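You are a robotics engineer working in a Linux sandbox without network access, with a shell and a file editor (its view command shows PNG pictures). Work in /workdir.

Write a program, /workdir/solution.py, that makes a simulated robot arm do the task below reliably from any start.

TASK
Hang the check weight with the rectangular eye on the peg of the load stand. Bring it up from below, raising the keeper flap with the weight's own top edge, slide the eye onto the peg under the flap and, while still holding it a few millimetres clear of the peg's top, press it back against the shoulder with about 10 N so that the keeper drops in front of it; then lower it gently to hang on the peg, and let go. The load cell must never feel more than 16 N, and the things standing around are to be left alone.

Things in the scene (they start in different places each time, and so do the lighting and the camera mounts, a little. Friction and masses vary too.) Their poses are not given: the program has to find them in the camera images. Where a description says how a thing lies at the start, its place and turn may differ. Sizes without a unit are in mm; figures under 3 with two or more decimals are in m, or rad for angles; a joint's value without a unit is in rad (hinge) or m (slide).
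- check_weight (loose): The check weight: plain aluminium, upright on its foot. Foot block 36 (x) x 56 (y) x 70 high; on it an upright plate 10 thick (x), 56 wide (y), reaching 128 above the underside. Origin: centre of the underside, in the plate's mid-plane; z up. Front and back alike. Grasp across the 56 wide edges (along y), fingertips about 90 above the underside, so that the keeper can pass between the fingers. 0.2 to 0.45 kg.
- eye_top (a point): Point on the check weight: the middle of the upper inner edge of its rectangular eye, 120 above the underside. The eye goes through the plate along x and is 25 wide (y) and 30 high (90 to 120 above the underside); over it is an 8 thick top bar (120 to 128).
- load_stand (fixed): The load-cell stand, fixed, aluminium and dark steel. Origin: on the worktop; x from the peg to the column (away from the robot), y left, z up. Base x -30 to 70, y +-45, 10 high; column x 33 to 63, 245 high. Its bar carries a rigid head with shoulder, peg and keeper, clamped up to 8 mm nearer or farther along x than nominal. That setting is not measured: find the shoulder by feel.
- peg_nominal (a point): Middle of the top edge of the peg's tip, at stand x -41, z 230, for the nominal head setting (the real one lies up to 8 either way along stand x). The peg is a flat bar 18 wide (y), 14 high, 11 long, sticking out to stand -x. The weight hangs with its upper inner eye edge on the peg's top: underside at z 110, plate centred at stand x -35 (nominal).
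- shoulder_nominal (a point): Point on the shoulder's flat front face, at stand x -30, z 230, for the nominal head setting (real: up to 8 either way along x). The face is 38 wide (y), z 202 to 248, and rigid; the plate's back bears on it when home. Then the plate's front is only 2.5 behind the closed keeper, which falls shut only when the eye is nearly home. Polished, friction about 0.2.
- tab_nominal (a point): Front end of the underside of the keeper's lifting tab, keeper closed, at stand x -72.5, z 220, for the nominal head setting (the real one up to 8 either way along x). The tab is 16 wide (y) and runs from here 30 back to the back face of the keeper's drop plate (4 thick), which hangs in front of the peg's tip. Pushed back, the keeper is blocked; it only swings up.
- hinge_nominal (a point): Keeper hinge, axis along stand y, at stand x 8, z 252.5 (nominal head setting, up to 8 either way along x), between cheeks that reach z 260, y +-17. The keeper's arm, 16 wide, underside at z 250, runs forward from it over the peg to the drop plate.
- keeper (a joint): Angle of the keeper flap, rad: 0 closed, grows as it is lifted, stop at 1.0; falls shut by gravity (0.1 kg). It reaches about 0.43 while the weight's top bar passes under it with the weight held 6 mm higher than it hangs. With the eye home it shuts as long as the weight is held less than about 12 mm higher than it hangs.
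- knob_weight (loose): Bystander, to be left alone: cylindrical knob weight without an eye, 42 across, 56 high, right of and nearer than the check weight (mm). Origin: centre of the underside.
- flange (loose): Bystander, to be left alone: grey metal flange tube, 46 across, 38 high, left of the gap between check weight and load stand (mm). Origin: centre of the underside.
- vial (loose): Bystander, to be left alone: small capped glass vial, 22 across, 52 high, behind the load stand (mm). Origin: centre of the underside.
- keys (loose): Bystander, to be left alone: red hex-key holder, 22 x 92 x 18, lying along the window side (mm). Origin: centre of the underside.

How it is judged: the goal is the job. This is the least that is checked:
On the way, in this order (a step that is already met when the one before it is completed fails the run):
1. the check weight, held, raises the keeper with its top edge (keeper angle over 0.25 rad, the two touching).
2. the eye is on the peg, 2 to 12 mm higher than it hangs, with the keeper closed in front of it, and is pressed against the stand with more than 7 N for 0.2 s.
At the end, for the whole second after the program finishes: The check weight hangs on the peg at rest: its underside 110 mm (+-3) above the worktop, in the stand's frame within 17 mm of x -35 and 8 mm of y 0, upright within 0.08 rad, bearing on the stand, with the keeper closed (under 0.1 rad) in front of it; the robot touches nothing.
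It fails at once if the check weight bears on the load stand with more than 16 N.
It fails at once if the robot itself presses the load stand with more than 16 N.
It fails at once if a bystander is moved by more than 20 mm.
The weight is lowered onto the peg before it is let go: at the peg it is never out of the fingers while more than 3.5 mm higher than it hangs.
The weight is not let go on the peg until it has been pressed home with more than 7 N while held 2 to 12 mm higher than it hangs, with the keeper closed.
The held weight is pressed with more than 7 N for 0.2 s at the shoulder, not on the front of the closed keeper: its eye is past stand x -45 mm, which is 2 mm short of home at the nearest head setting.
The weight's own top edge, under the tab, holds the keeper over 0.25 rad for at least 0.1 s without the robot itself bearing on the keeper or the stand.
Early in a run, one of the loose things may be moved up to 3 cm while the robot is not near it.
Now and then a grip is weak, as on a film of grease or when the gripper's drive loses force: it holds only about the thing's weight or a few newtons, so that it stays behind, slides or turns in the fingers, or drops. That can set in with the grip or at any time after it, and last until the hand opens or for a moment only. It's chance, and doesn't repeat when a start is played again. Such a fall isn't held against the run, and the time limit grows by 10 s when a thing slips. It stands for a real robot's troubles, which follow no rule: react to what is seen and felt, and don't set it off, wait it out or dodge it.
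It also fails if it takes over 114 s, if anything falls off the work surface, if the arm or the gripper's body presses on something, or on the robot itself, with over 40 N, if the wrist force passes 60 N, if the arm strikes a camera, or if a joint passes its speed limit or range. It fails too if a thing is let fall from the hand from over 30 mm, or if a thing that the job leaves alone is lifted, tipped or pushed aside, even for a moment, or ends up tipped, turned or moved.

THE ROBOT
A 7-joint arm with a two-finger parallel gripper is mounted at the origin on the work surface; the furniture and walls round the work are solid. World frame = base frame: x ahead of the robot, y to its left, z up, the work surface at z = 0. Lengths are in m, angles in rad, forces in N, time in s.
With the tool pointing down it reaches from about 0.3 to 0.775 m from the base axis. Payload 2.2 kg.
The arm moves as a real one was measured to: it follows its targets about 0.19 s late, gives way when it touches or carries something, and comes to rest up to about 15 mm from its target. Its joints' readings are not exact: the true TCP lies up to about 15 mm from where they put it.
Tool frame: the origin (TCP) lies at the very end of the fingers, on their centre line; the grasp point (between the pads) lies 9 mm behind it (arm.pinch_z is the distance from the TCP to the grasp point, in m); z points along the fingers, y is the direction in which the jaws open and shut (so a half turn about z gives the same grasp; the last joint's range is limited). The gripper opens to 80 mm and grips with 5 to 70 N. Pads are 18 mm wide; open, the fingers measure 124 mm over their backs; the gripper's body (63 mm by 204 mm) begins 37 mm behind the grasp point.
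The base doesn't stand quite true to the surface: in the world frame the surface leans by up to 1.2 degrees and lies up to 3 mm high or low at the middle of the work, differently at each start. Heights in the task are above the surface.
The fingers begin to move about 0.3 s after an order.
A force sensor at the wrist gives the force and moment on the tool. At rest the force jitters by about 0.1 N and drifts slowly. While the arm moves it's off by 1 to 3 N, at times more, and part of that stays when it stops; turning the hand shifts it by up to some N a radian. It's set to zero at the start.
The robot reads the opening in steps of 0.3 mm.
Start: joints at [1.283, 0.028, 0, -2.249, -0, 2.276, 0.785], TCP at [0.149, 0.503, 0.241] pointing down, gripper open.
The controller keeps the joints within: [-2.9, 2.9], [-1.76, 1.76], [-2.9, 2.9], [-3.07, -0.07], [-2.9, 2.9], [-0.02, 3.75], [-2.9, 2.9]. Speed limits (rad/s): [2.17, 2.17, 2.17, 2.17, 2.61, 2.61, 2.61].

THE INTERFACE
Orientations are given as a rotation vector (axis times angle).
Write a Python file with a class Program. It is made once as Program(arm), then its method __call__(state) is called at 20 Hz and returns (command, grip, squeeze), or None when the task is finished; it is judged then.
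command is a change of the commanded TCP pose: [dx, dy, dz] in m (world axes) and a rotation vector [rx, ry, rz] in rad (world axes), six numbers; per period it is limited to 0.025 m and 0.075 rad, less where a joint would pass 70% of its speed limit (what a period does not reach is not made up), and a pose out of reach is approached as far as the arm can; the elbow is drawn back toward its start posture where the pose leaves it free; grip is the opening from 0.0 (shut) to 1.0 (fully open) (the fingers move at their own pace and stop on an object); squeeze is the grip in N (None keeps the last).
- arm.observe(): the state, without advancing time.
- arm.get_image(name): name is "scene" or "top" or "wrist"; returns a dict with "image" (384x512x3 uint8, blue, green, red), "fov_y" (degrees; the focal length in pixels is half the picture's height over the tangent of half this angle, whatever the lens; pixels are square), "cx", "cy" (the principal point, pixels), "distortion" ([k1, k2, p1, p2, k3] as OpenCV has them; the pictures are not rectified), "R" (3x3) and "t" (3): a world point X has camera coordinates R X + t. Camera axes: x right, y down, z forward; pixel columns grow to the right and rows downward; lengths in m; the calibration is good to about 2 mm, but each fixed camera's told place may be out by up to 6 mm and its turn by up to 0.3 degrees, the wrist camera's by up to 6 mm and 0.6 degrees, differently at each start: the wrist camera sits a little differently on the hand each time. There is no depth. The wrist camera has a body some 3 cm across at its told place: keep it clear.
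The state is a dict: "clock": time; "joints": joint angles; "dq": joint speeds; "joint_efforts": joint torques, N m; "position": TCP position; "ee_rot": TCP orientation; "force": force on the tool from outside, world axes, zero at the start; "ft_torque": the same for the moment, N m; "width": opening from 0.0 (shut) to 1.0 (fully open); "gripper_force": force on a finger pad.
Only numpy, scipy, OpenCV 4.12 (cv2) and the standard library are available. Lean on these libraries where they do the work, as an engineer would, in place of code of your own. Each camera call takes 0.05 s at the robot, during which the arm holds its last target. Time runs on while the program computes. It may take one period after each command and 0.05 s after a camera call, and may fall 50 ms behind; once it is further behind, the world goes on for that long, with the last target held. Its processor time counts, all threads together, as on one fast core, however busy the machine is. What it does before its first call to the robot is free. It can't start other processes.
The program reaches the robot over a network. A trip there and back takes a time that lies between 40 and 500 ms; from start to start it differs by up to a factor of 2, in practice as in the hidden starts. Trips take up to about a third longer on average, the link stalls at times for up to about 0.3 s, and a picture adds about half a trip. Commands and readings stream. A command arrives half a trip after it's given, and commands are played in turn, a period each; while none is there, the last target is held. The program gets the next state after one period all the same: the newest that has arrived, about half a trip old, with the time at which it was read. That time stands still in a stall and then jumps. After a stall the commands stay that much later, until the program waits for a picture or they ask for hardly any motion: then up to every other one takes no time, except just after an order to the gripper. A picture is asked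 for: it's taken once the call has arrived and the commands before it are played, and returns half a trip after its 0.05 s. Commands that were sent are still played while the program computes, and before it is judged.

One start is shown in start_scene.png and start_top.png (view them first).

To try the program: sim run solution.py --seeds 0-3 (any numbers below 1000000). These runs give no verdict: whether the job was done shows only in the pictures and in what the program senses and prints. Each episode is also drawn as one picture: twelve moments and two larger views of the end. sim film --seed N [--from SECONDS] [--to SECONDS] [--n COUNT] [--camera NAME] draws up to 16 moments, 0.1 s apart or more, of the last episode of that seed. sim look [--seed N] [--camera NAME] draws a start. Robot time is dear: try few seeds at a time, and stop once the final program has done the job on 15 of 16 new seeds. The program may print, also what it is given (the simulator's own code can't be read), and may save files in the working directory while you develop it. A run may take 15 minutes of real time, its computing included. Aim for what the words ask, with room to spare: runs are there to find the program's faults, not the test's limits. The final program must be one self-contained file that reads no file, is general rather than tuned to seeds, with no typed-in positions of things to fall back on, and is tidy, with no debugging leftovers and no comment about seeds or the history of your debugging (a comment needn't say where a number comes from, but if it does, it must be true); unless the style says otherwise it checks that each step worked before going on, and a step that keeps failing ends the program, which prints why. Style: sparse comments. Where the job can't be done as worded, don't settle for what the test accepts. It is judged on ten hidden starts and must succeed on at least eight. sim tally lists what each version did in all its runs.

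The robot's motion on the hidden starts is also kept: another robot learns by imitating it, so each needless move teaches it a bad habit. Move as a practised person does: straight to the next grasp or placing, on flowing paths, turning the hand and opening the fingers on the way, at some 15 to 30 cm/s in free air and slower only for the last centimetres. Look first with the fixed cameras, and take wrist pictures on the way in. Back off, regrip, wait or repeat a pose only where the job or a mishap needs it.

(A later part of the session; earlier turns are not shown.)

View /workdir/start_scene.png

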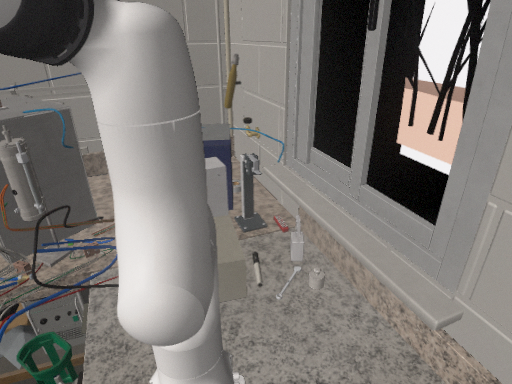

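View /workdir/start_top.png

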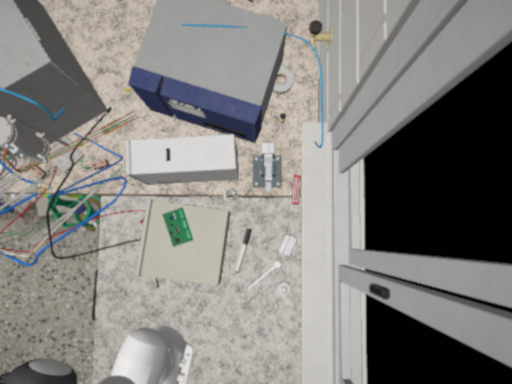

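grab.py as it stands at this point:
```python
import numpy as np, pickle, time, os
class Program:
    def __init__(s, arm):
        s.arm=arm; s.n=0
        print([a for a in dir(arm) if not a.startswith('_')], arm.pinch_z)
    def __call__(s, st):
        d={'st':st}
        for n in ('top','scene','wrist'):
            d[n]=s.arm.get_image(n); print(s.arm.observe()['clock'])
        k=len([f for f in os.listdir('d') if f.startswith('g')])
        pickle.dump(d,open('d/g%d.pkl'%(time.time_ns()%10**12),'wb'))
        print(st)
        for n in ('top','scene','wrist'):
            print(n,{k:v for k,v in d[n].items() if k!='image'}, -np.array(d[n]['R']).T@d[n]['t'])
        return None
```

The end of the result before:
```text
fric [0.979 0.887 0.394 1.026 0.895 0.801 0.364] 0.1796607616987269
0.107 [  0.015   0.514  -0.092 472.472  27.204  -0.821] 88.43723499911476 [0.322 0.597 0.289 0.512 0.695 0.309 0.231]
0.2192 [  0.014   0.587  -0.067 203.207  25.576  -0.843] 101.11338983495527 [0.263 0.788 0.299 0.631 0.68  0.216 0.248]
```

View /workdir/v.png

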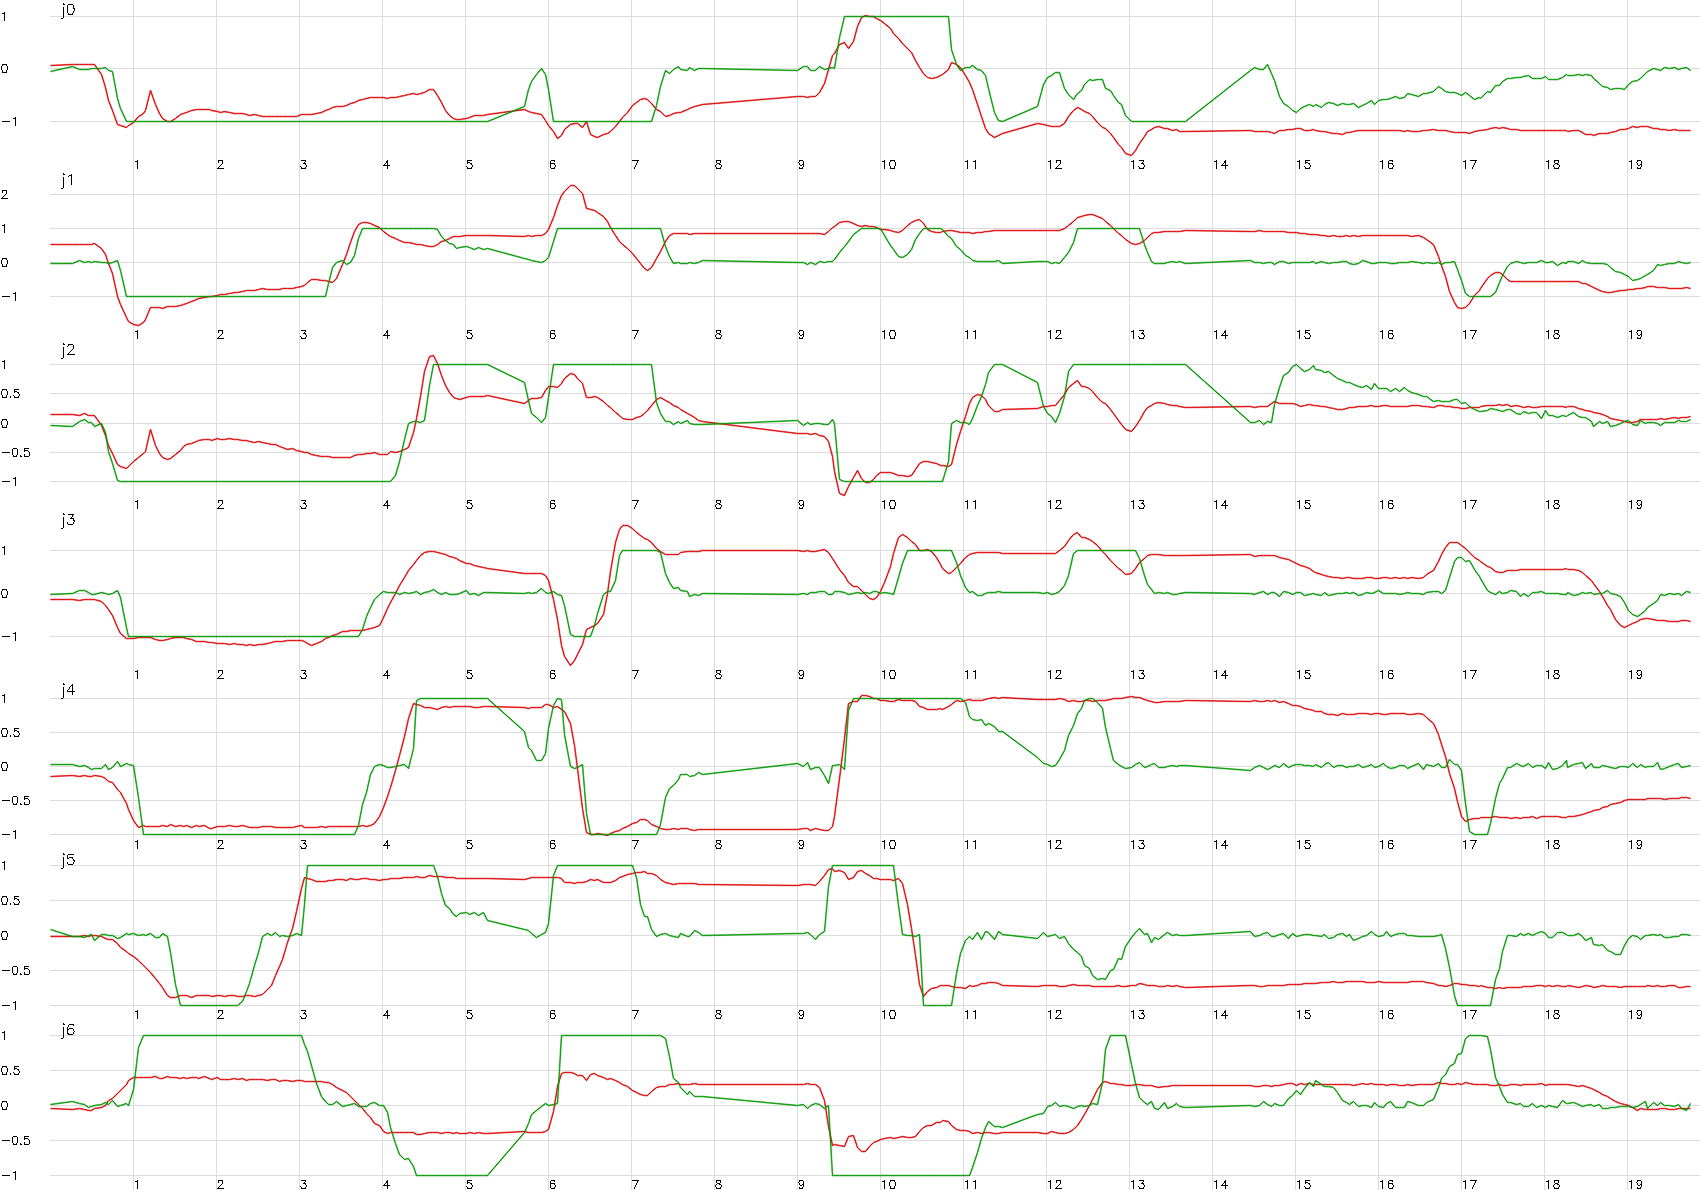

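```bash
cd /workdir; cat > id3.py <<'E'
exec(open('id2.py').read().split('ok=abs')[0])
from scipy.spatial.transform import Slerp
CP=np.array([x[1] for x in l]);CR=Slerp(Tp,Ro.from_rotvec([x[2] for x in l]))
P=g('position');RR=Ro.from_rotvec(g('ee_rot'));JT=np.array([fk(q)[2] for q in Q])
ok=abs(dq).max(1)<.25
for L in (.107,.2192):
  JJ=np.array([fk(q,L)[2] for q in Q])
  def res(x,full=False):
    t=np.clip(ck-x[0],Tp[0],Tp[-1]);e=np.c_[np.array([np.interp(t,Tp,CP[:,j]) for j in range(3)]).T-P,(CR(t)*RR.inv()).as_rotvec()]-(ck>10)[:,None]*x[5:11]
    K=np.diag(np.array([40,30,50,25,35,25,10])*x[1])+JJ.transpose(0,2,1)@np.diag([x[2]]*3+[x[3]]*3)@JJ
    D=np.diag([4,6,5,5,3,2,1])+JJ.transpose(0,2,1)@np.diag([37]*3+[2]*3)@JJ
    m=(JT@np.linalg.solve(K,(tn+x[11:])[...,None]+x[4]*D@dq[...,None]))[...,0]
    if full: return e,m,np.linalg.inv((JT@np.linalg.inv(K)@JT.transpose(0,2,1))[-1,:3,:3])
    return np.r_[((e-m)*[1e3,1e3,1e3,200,200,200])[ok].ravel(),x[11:]*3]
  r=least_squares(res,[.3,1,600,15,1]+[0]*13,x_scale='jac',loss='soft_l1',f_scale=.3);print(L,r.x,r.cost,r.fun[:-7].reshape(-1,6).std(0),res(r.x,1)[2])
E
python3 id3.py
```

```text
fric [0.979 0.887 0.394 1.026 0.895 0.801 0.364] 0.1796607616987269
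0.107 [  0.323   0.977 400.738  16.173   1.08    0.005   0.001   0.002   0.002   0.002   0.117   0.119  -0.542   0.149  -0.155   0.159  -0.007   0.176] 54.23914962559947 [0.572 0.399 0.577 0.165 0.111 0.549] [[ 655.906 -122.112 -229.717]
 [-122.112  500.021  136.354]
 [-229.717  136.354  578.02 ]]
0.2192 [  0.324   1.037 331.966  15.496   1.013   0.005   0.002   0.001   0.005   0.004   0.118   0.251  -0.678   0.225   0.001   0.143   0.127   0.181] 81.74566397690975 [0.727 0.336 0.703 0.373 0.335 0.557] [[ 653.723 -146.956 -178.597]
 [-146.956  543.161  117.567]
 [-178.597  117.567  558.677]]
```

```bash
cd /workdir; sed -i '/print/d' grab.py; cat > grab.py <<'E'
import pickle, time
class Program:
    def __init__(s, arm): s.arm=arm
    def __call__(s, st):
        d={n:s.arm.get_image(n) for n in ('top','scene','wrist')}; d['st']=st
        f='d/h%d.pkl'%time.time_ns(); pickle.dump(d,open(f,'wb')); print(f,s.arm.observe()['clock'])
E
sim run grab.py --seeds 2-25 > o.txt; tail -3 o.txt; python3 -c "
import re,os,glob,pickle,cv2,numpy as np,shutil
for i,f in enumerate(sorted(glob.glob('d/g*'))): shutil.copy(f,f'd/s{i}.pkl')
for s,f,c in re.findall(r'seed (\d+): ran.*?(d/h\d+.pkl) (\S+)',open('o.txt').read(),re.S): os.rename(f,f'd/s{s}.pkl');print(s,c,end='; ')
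D=[pickle.load(open(f'd/s{i}.pkl','rb')) for i in range(26)]
cv2.imwrite('v.png',np.vstack([cv2.resize(d['wrist']['image'][260:,50:480],None,fx=4,fy=4,interpolation=cv2.INTER_CUBIC) for d in D[:3]]))
ims=[cv2.resize(d['scene']['image'][130:290,210:340],None,fx=2,fy=2,interpolation=cv2.INTER_CUBIC) for d in D]
cv2.imwrite('v2.png',np.vstack([np.hstack(ims[i:i+8]) for i in (0,8,16)]))
"
```

View /workdir/v.png

View /workdir/v2.png

```text
  printed:
    d/h1799216944321318749.pkl 1.0667
24 run
2 1.3; 3 1.3083; 4 1.1083; 5 1.475; 6 0.95; 7 1.5917; 8 1.45; 9 1.5167; 10 1.15; 11 1.2417; 12 1.025; 13 1.1667; 14 1.6; 15 1.3417; 16 1.3; 17 1.1333; 18 1.5917; 19 1.35; 20 1.55; 21 1.2667; 22 1.0667; 23 1.4; 24 1.2583; 25 1.0667;
```

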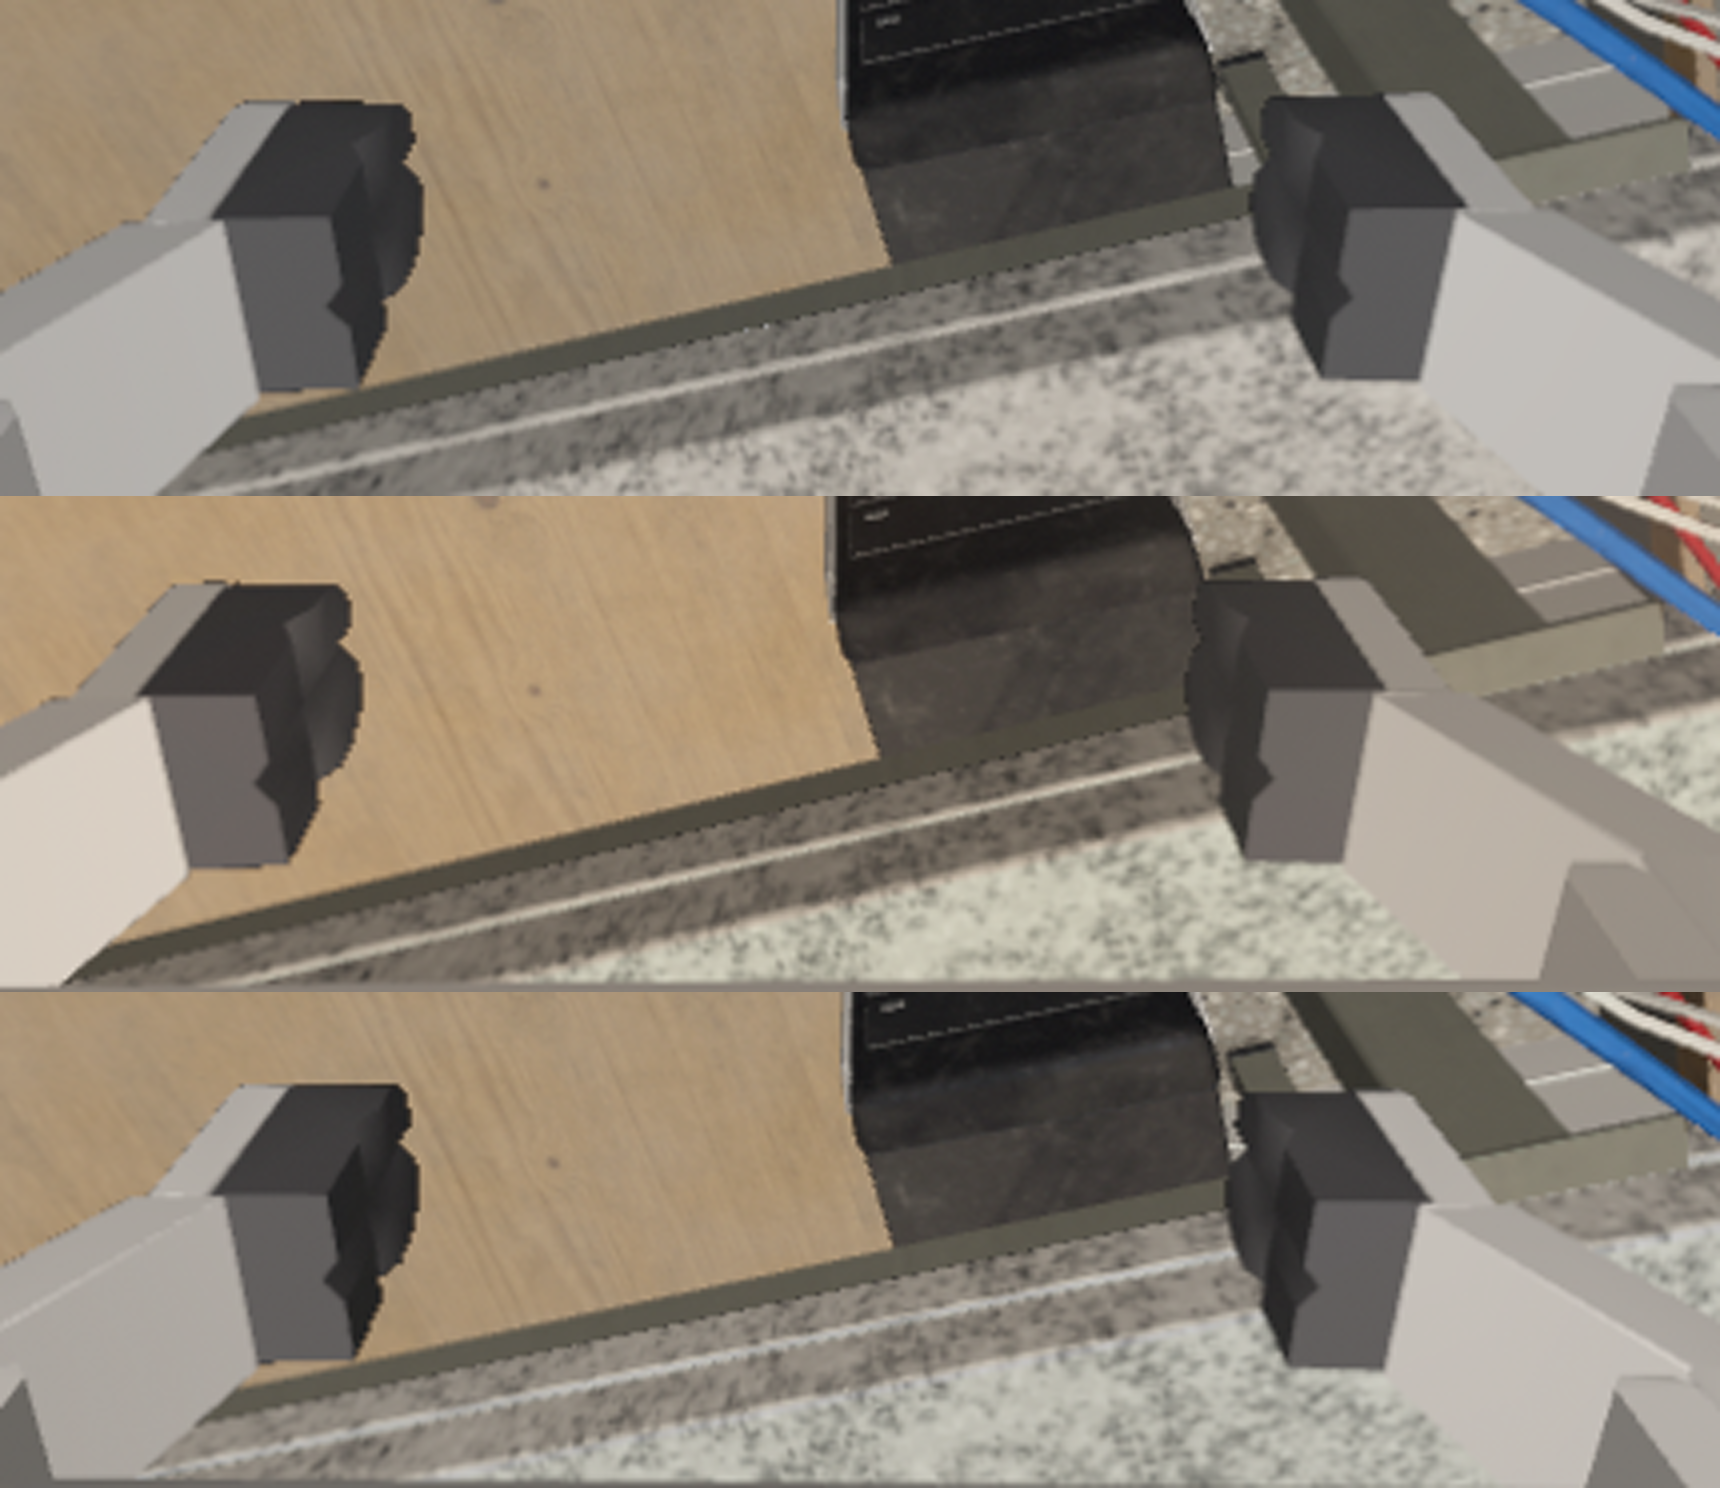

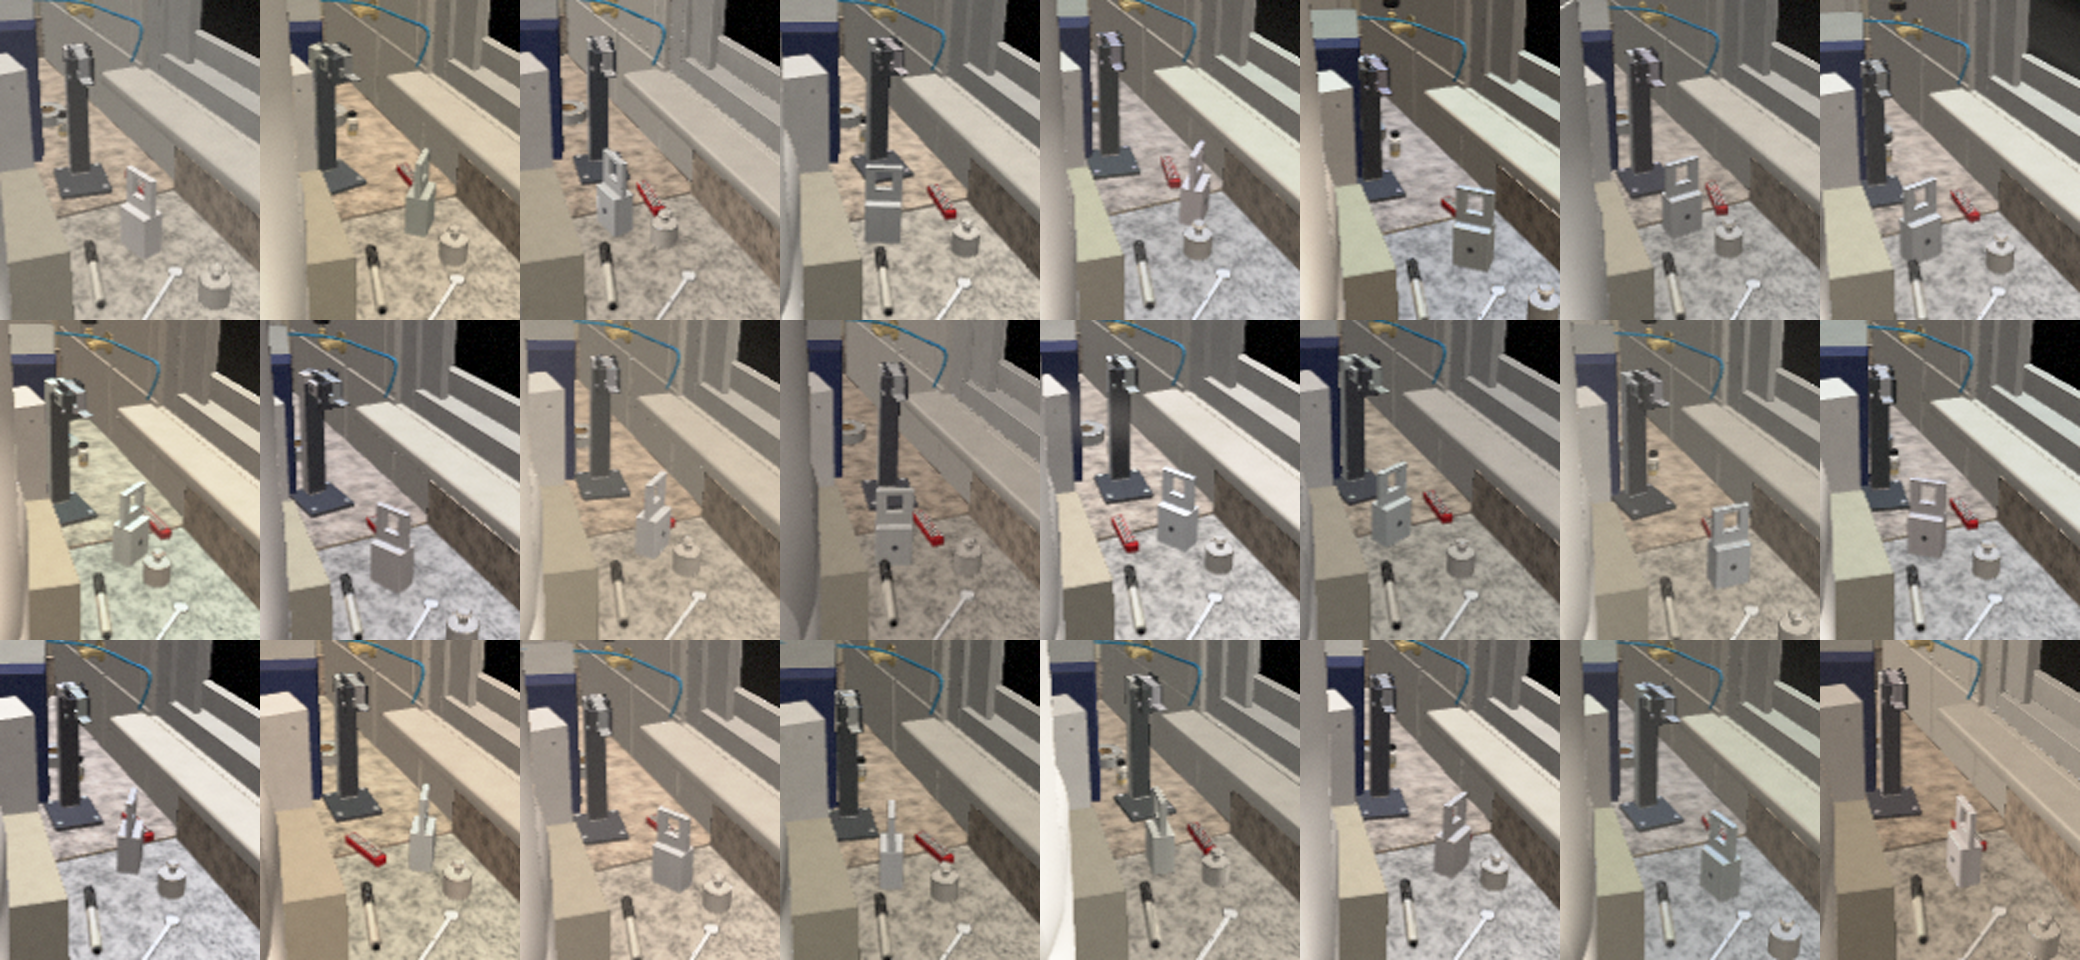

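```bash
cd /workdir; mkdir -p parts; cat > parts/a_geom.py <<'E'
"""Hang the check weight on the load stand's peg, behind the keeper.

The plate is gripped near its top with the hand leaning back: with a deeper grip the palm
would be in the way of the rising keeper.
"""
from collections import deque
from itertools import product

import cv2
import numpy as np
from scipy.interpolate import BSpline
from scipy.ndimage import map_coordinates
from scipy.optimize import least_squares
from scipy.spatial.transform import Rotation

cv2.setNumThreads(1)
MM = 1e-3
DT = 0.05


class Failure(Exception):
    """A step did not work."""


# ---------------------------------------------------------------- geometry

def pose(xyz=(0, 0, 0), rotvec=(0, 0, 0)):
    T = np.eye(4)
    T[:3, :3] = cv2.Rodrigues(np.array(rotvec, float))[0]
    T[:3, 3] = xyz
    return T


def shift(x=0.0, y=0.0, z=0.0):
    """Translation given in mm."""
    return pose(np.array([x, y, z]) * MM)


def apply(T, points):
    return points @ T[:3, :3].T + T[:3, 3]


def between(A, B):
    return np.linalg.solve(A, B)


def difference(A, B):
    """World-axis shift and rotation vector that take pose B to pose A."""
    return np.r_[A[:3, 3] - B[:3, 3], Rotation.from_matrix(A[:3, :3] @ B[:3, :3].T).as_rotvec()]


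def displaced(T, change):
    out = pose(rotvec=change[3:]) @ T
    out[:3, 3] = T[:3, 3] + change[:3]
    return out


def raised(T, mm):
    return shift(z=mm) @ T


def heading(T):
    return np.arctan2(T[1, 0], T[0, 0])


E
cat > parts/b_vis.py <<'E'
# ---------------------------------------------------------------- vision

class Picture:
    def __init__(self, shot):
        self.colour = shot["image"].astype(np.float32)
        self.grey = np.log(self.colour.mean(axis=2) + 20)
        self.focal = len(self.grey) / 2 / np.tan(np.radians(shot["fov_y"]) / 2)
        self.centre = np.array([shot["cx"], shot["cy"]])
        self.distortion = shot["distortion"]
        view = pose(shot["t"])
        view[:3, :3] = shot["R"]
        self.camera = np.linalg.inv(view)

    def project(self, points):
        local = (points - self.camera[:3, 3]) @ self.camera[:3, :3]
        xy = local[..., :2] / np.maximum(local[..., 2:], 0.01)
        r2 = np.minimum((xy ** 2).sum(axis=-1, keepdims=True), 2)
        k1, k2, _, _, k3 = self.distortion
        return self.centre + self.focal * xy * (1 + r2 * (k1 + r2 * (k2 + r2 * k3)))

    def sample(self, image, uv, order=1):
        return map_coordinates(image, [uv[..., 1], uv[..., 0]], order=order, mode="nearest")

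    def contains(self, uv, margin):
        return np.all((uv > margin) & (uv < np.array(self.grey.shape[::-1]) - margin), axis=-1)


def hidden(points, eye, solids):
    """Which points are hidden from the eye by solids, given as (pose, boxes in mm)."""
    out = np.zeros(len(points), bool)
    for T, boxes in solids:
        inverse = np.linalg.inv(T)
        start = apply(inverse, points)
        ray = apply(inverse, eye) - start + 1e-12
        t = (np.array(boxes)[:, :, None] * MM - start) / ray
        enter, leave = t.min(axis=1).max(axis=2), t.max(axis=1).min(axis=2)
        out |= (leave > np.maximum(enter, 0) + 0.004).any(axis=0)
    return out


class Edges:
    """Edges given as (start, end, direction to the brighter side) in mm, and the boxes that may hide them."""

    def __init__(self, segments, boxes=(), spacing=2.0):
        rows = []
        for a, b, bright in np.array(segments, float):
            length = np.linalg.norm(b - a)
            for s in np.linspace(1.5, length - 1.5, max(4, int(length / spacing))):
                rows.append([a + (b - a) * s / length, (b - a) / length, bright])
        self.points, self.along, self.bright = np.array(rows).transpose(1, 0, 2) * MM
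        self.boxes = boxes

    def visible(self, picture, T, solids=()):
        """Visible model points, their pixels and their image normals toward the brighter side."""
        world = apply(T, self.points)
        uv = picture.project(world)
        normal = (picture.project(apply(T, self.points + self.along)) - uv)[:, ::-1] * [1, -1]
        normal /= np.linalg.norm(normal, axis=1, keepdims=True) + 1e-9
        bright = picture.project(apply(T, self.points + self.bright)) - uv
        normal *= np.sign((normal * bright).sum(axis=1, keepdims=True))
        own = [(T, self.boxes)] if self.boxes else []
        keep = picture.contains(uv, 8) & ~hidden(world, picture.camera[:3, 3], own + list(solids))
        return self.points[keep], uv[keep], normal[keep]

    def search(self, picture, guesses, reach, step, solids=(), count=4):
        """Slide each guess in its own xy plane and return the poses that best lie on image edges."""
        distance = np.linalg.norm(guesses[0][:3, 3] - picture.camera[:3, 3])
        sigma = max(1.0, 0.6 * step * MM * picture.focal / distance)
        gy, gx = np.gradient(cv2.GaussianBlur(picture.grey, (0, 0), sigma) * sigma)
        grid = np.array([(x, y, 0) for x, y in product(np.arange(-reach, reach + 0.1, step), repeat=2)])
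        found = []
        for T in guesses:
            points, _, normal = self.visible(picture, T, solids)
            if len(points) < 10:
                continue
            few = slice(None, None, len(points) // 40 + 1)
            uv = picture.project(apply(T, points[few]) + (grid * MM @ T[:3, :3].T)[:, None])
            slope = picture.sample(gx, uv, 0) * normal[few, 0] + picture.sample(gy, uv, 0) * normal[few, 1]
            score = np.tanh(slope / 0.08).mean(axis=1)
            found.append((score.max(), T @ shift(*grid[score.argmax()])))
        return [T for _, T in sorted(found, key=lambda f: -f[0])[:count]]

    def fit(self, picture, T, spread, solids=(), reaches=(7, 4, 2.5)):
        """Pull the model onto nearby image edges. Returns its pose and the share of points that agree.

        spread is how far the pose is expected to be off along (mm) and about (degrees) its own axes.
        """
        scale = np.r_[np.array(spread[:3]) * MM, np.radians(spread[3:])]
        image = cv2.GaussianBlur(np.exp(picture.grey), (0, 0), 0.7)
        x = np.zeros(6)

        def placed(x):
            return T @ pose(*(x * scale).reshape(2, 3))

        def misfit(x, points, target, normal):
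            return np.r_[((picture.project(apply(placed(x), points)) - target) * normal).sum(axis=1), x]

        def loss(z):
            rho = np.array([np.log1p(z), 1 / (1 + z), 0 * z])
            rho[:2, -6:] = z[-6:], np.ones(6)
            return rho

        for reach in reaches:
            points, uv, normal = self.visible(picture, placed(x), solids)
            offsets = np.arange(-reach - 0.5, reach + 0.6, 0.5)
            profile = picture.sample(image, uv[:, None] + offsets[:, None] * normal[:, None])
            slope = (profile[:, 2:] - profile[:, :-2]) / profile.mean(axis=1, keepdims=True)
            offsets = offsets[1:-1]
            peak = offsets[(slope * (1 - 0.4 * (offsets / reach) ** 2)).argmax(axis=1)]
            slope = slope * (abs(offsets - peak[:, None]) < 1.6)
            mass = np.maximum(slope - 0.5 * slope.max(axis=1, keepdims=True), 1e-9)
            target = uv + normal * (mass @ offsets / mass.sum(axis=1))[:, None]
            seen = slope.max(axis=1) > 0.025
            if seen.sum() < 12:
                return T, 0.0
            result = least_squares(misfit, x, args=(points[seen], target[seen], normal[seen]),
                                   loss=loss, f_scale=reach / 4, max_nfev=5)
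            x = result.x
        return placed(x), np.sum(abs(result.fun[:-6]) < 1.2) / len(points)

    def find(self, picture, guesses, reach, step, spread, solids=()):
        fits = [self.fit(picture, T, spread, solids) for T in self.search(picture, guesses, reach, step, solids)]
        return max(fits, key=lambda f: f[1], default=(guesses[0], 0.0))


def outline(x0, x1, y, z, inside=1):
    """Edges of a level rectangle, brighter inside (1) or outside (-1): left, right, near, far."""
    return [((x0, y, z), (x1, y, z), (0, -inside, 0)), ((x0, -y, z), (x1, -y, z), (0, inside, 0)),
            ((x0, -y, z), (x0, y, z), (inside, 0, 0)), ((x1, -y, z), (x1, y, z), (-inside, 0, 0))]


def mirrored(segments):
    return list(segments) + list(np.array(segments) * [1, -1, 1])


def match_from_above(picture, image, height, x_range, patches, yaws):
    """Best pose and score of a pattern of (x0, x1, half width, value) patches on a level plane of the bench."""
    cell = 2 * MM
    xs, ys = np.arange(*x_range, cell), np.arange(*BENCH_Y, cell)
    plane = np.stack(np.broadcast_arrays(xs[:, None], ys, height), axis=-1)
    plan = picture.sample(image, picture.project(plane))
    half = int(np.hypot(patches[0][1], patches[0][2]) * MM / cell)
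    u, v = np.mgrid[-half:half + 1, -half:half + 1] * cell / MM
    plan = cv2.copyMakeBorder(plan - plan.mean(), *[half] * 4, cv2.BORDER_REPLICATE)
    found = []
    for yaw in yaws:
        x, y = u * np.cos(yaw) + v * np.sin(yaw), v * np.cos(yaw) - u * np.sin(yaw)
        pattern = np.full(u.shape, np.nan, np.float32)
        for x0, x1, width, value in patches:
            pattern[(x > x0) & (x < x1) & (abs(y) < width)] = value
        mask = np.isfinite(pattern).astype(np.float32)
        scores = cv2.matchTemplate(plan, np.nan_to_num(pattern), cv2.TM_CCOEFF_NORMED, mask=mask)
        _, score, _, (j, i) = cv2.minMaxLoc(np.nan_to_num(scores, posinf=0))
        found.append((pose((xs[i], ys[j], 0), (0, 0, yaw)), score))
    return max(found, key=lambda f: f[1])


BENCH_X, BENCH_Y = (0.15, 0.72), (-0.44, -0.19)


def stand_from_above(picture):
    patches = [(-62, 58, 55, 1), (-50, 50, 45, 0), (-62, 58, 13, 1)]
    base, score = match_from_above(picture, picture.grey, 0.01, BENCH_X, patches, np.radians(range(-24, 25, 3)))
    return base @ shift(-50, 0, 230), score


def weight_from_above(picture, stand):
    """Aluminium is a little brighter and bluer than the worktop."""
    blueness = np.log((picture.colour[..., 0] + 1) / (picture.colour[..., 2] + 1))
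    patches = [(-29, 29, 39, 0), (-18, 18, 28, 1)]
    foot, score = match_from_above(picture, blueness + 0.15 * picture.grey, 0.085, (BENCH_X[0], stand[0, 3]),
                                   patches, np.radians(range(0, 180, 6)))
    return raised(foot, 128), score
E
cat parts/a_geom.py parts/b_vis.py > vis.py; cat > t2.py <<'E'
from vis import *
import pickle,time
ims=[]
for i in range(26):
    d=pickle.load(open(f'd/s{i}.pkl','rb'));t=time.process_time();p=Picture(d['top']);S,a=stand_from_above(p);W,b=weight_from_above(p,S)
    print(i,S[:2,3].round(3),round(np.degrees(heading(S))),round(a,2),W[:2,3].round(3),(round(np.degrees(heading(W)))+90)%180-90,round(b,2),(between(S,W)[:2,3]*1e3).round(),round(time.process_time()-t,2))
    im=cv2.resize(d['top']['image'][110:280,220:320],None,fx=2.4,fy=2.4,interpolation=cv2.INTER_CUBIC)
    for T,sg in((S,outline(0,100,45,-220)+outline(-42,-12,8,-7)),(W,outline(-18,18,28,-58))):
        for s in sg:
            u=((p.project(apply(T,np.array(s[:2])*MM))-[220,110]+.5)*2.4).astype(int);cv2.line(im,u[0],u[1],(0,0,255))
    ims.append(im)
ims.append(im*0);cv2.imwrite('v.png',np.vstack([np.hstack(ims[i:i+9]) for i in (0,9,18)]))
# finger edges, back-projected in the first picture
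d=pickle.load(open('d/s0.pkl','rb'));p=Picture(d['wrist']);C=between(pose(d['st']['position'],d['st']['ee_rot']),p.camera)
for n,u in [('a',(290,103)),('b',(212,218)),('c',(330,216)),('d',(224,222)),('e',(259,392)),('a',(1383,96)),('b',(1468,208)),('c',(1350,208)),('d',(1456,212)),('e',(1420,380))]:
    uv=(np.array(u)-1.5)/4+[50,260];v=C[:3,:3]@np.r_[(uv-p.centre)/p.focal,1];X=-.0088 if n=='e' else .0088
    print(n,((C[:3,3]+v*(X-C[0,3])/v[0])*1e3).round(1))
E
OPENBLAS_NUM_THREADS=1 python3 t2.py
```

View /workdir/v.png

```text
0 [ 0.509 -0.31 ] -12 0.83 [ 0.34  -0.328] -78 0.93 [-162.  -53.] 0.34
1 [ 0.539 -0.278] 9 0.76 [ 0.402 -0.35 ] 54 0.9 [-146.  -50.] 0.33
2 [ 0.555 -0.328] -9 0.8 [ 0.422 -0.294] -84 0.88 [-136.   13.] 0.34
3 [ 0.562 -0.361] -3 0.62 [ 0.404 -0.284] -24 0.93 [-162.   69.] 0.33
4 [ 0.565 -0.292] -9 0.49 [ 0.408 -0.37 ] 48 0.88 [-143. -101.] 0.34
5 [ 0.54  -0.284] 0 0.54 [ 0.338 -0.348] -42 0.91 [-202.  -64.] 0.36
6 [ 0.536 -0.316] 0 0.76 [ 0.432 -0.314] 0 0.89 [-104.    2.] 0.33
7 [ 0.538 -0.282] 0 0.63 [ 0.392 -0.284] 12 0.89 [-146.   -2.] 0.33
8 [ 0.534 -0.285] 6 0.8 [ 0.41  -0.336] 30 0.88 [-129.  -38.] 0.32
9 [ 0.57  -0.323] 3 0.52 [ 0.342 -0.318] -66 0.91 [-228.   17.] 0.35
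10 [ 0.571 -0.314] -9 0.65 [ 0.4   -0.332] 42 0.92 [-166.  -44.] 0.34
11 [ 0.511 -0.336] -12 0.81 [ 0.372 -0.278] -18 0.9 [-148.   27.] 0.32
12 [ 0.557 -0.332] -9 0.81 [ 0.41  -0.354] -60 0.94 [-141.  -44.] 0.33
13 [ 0.55  -0.309] 6 0.62 [ 0.452 -0.296] 24 0.83 [-96.  23.] 0.35
14 [ 0.563 -0.318] 9 0.53 [ 0.34  -0.344] 0 0.93 [-224.    9.] 0.33
15 [ 0.559 -0.268] -9 0.49 [ 0.416 -0.302] -36 0.88 [-136.  -56.] 0.32
16 [ 0.53  -0.314] 0 0.72 [ 0.41  -0.352] 60 0.79 [-120.  -38.] 0.32
17 [ 0.558 -0.321] -6 0.71 [ 0.396 -0.366] 60 0.89 [-157.  -62.] 0.32
18 [ 0.534 -0.279] -3 0.58 [ 0.388 -0.34 ] -60 0.93 [-143.  -68.] 0.32
19 [ 0.538 -0.268] 0 0.54 [ 0.416 -0.288] 72 0.91 [-122.  -20.] 0.33
20 [ 0.56  -0.369] -3 0.56 [ 0.416 -0.312] 84 0.92 [-147.   50.] 0.32
21 [ 0.568 -0.285] -6 0.53 [ 0.396 -0.342] 36 0.92 [-165.  -75.] 0.33
22 [ 0.534 -0.333] 3 0.73 [ 0.33  -0.344] -78 0.93 [-204.   -1.] 0.32
23 [ 0.536 -0.3  ] 0 0.55 [ 0.358 -0.334] -90 0.92 [-178.  -34.] 0.32
24 [ 0.516 -0.298] 0 0.84 [ 0.414 -0.326] -54 0.92 [-102.  -28.] 0.32
25 [ 0.518 -0.333] -6 0.74 [ 0.404 -0.344] 54 0.89 [-112.  -23.] 0.32
a [  8.8 -43.5 -11.9]
b [  8.8 -43.2 -25.3]
c [  8.8 -34.6 -25.1]
d [  8.8 -42.1 -25.7]
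e [ -8.8 -43.  -24.6]
a [  8.8  48.9 -11. ]
b [  8.8  49.1 -24.3]
c [  8.8  40.4 -24.3]
d [  8.8  48.  -24.7]
e [ -8.8  48.9 -23.5]
```

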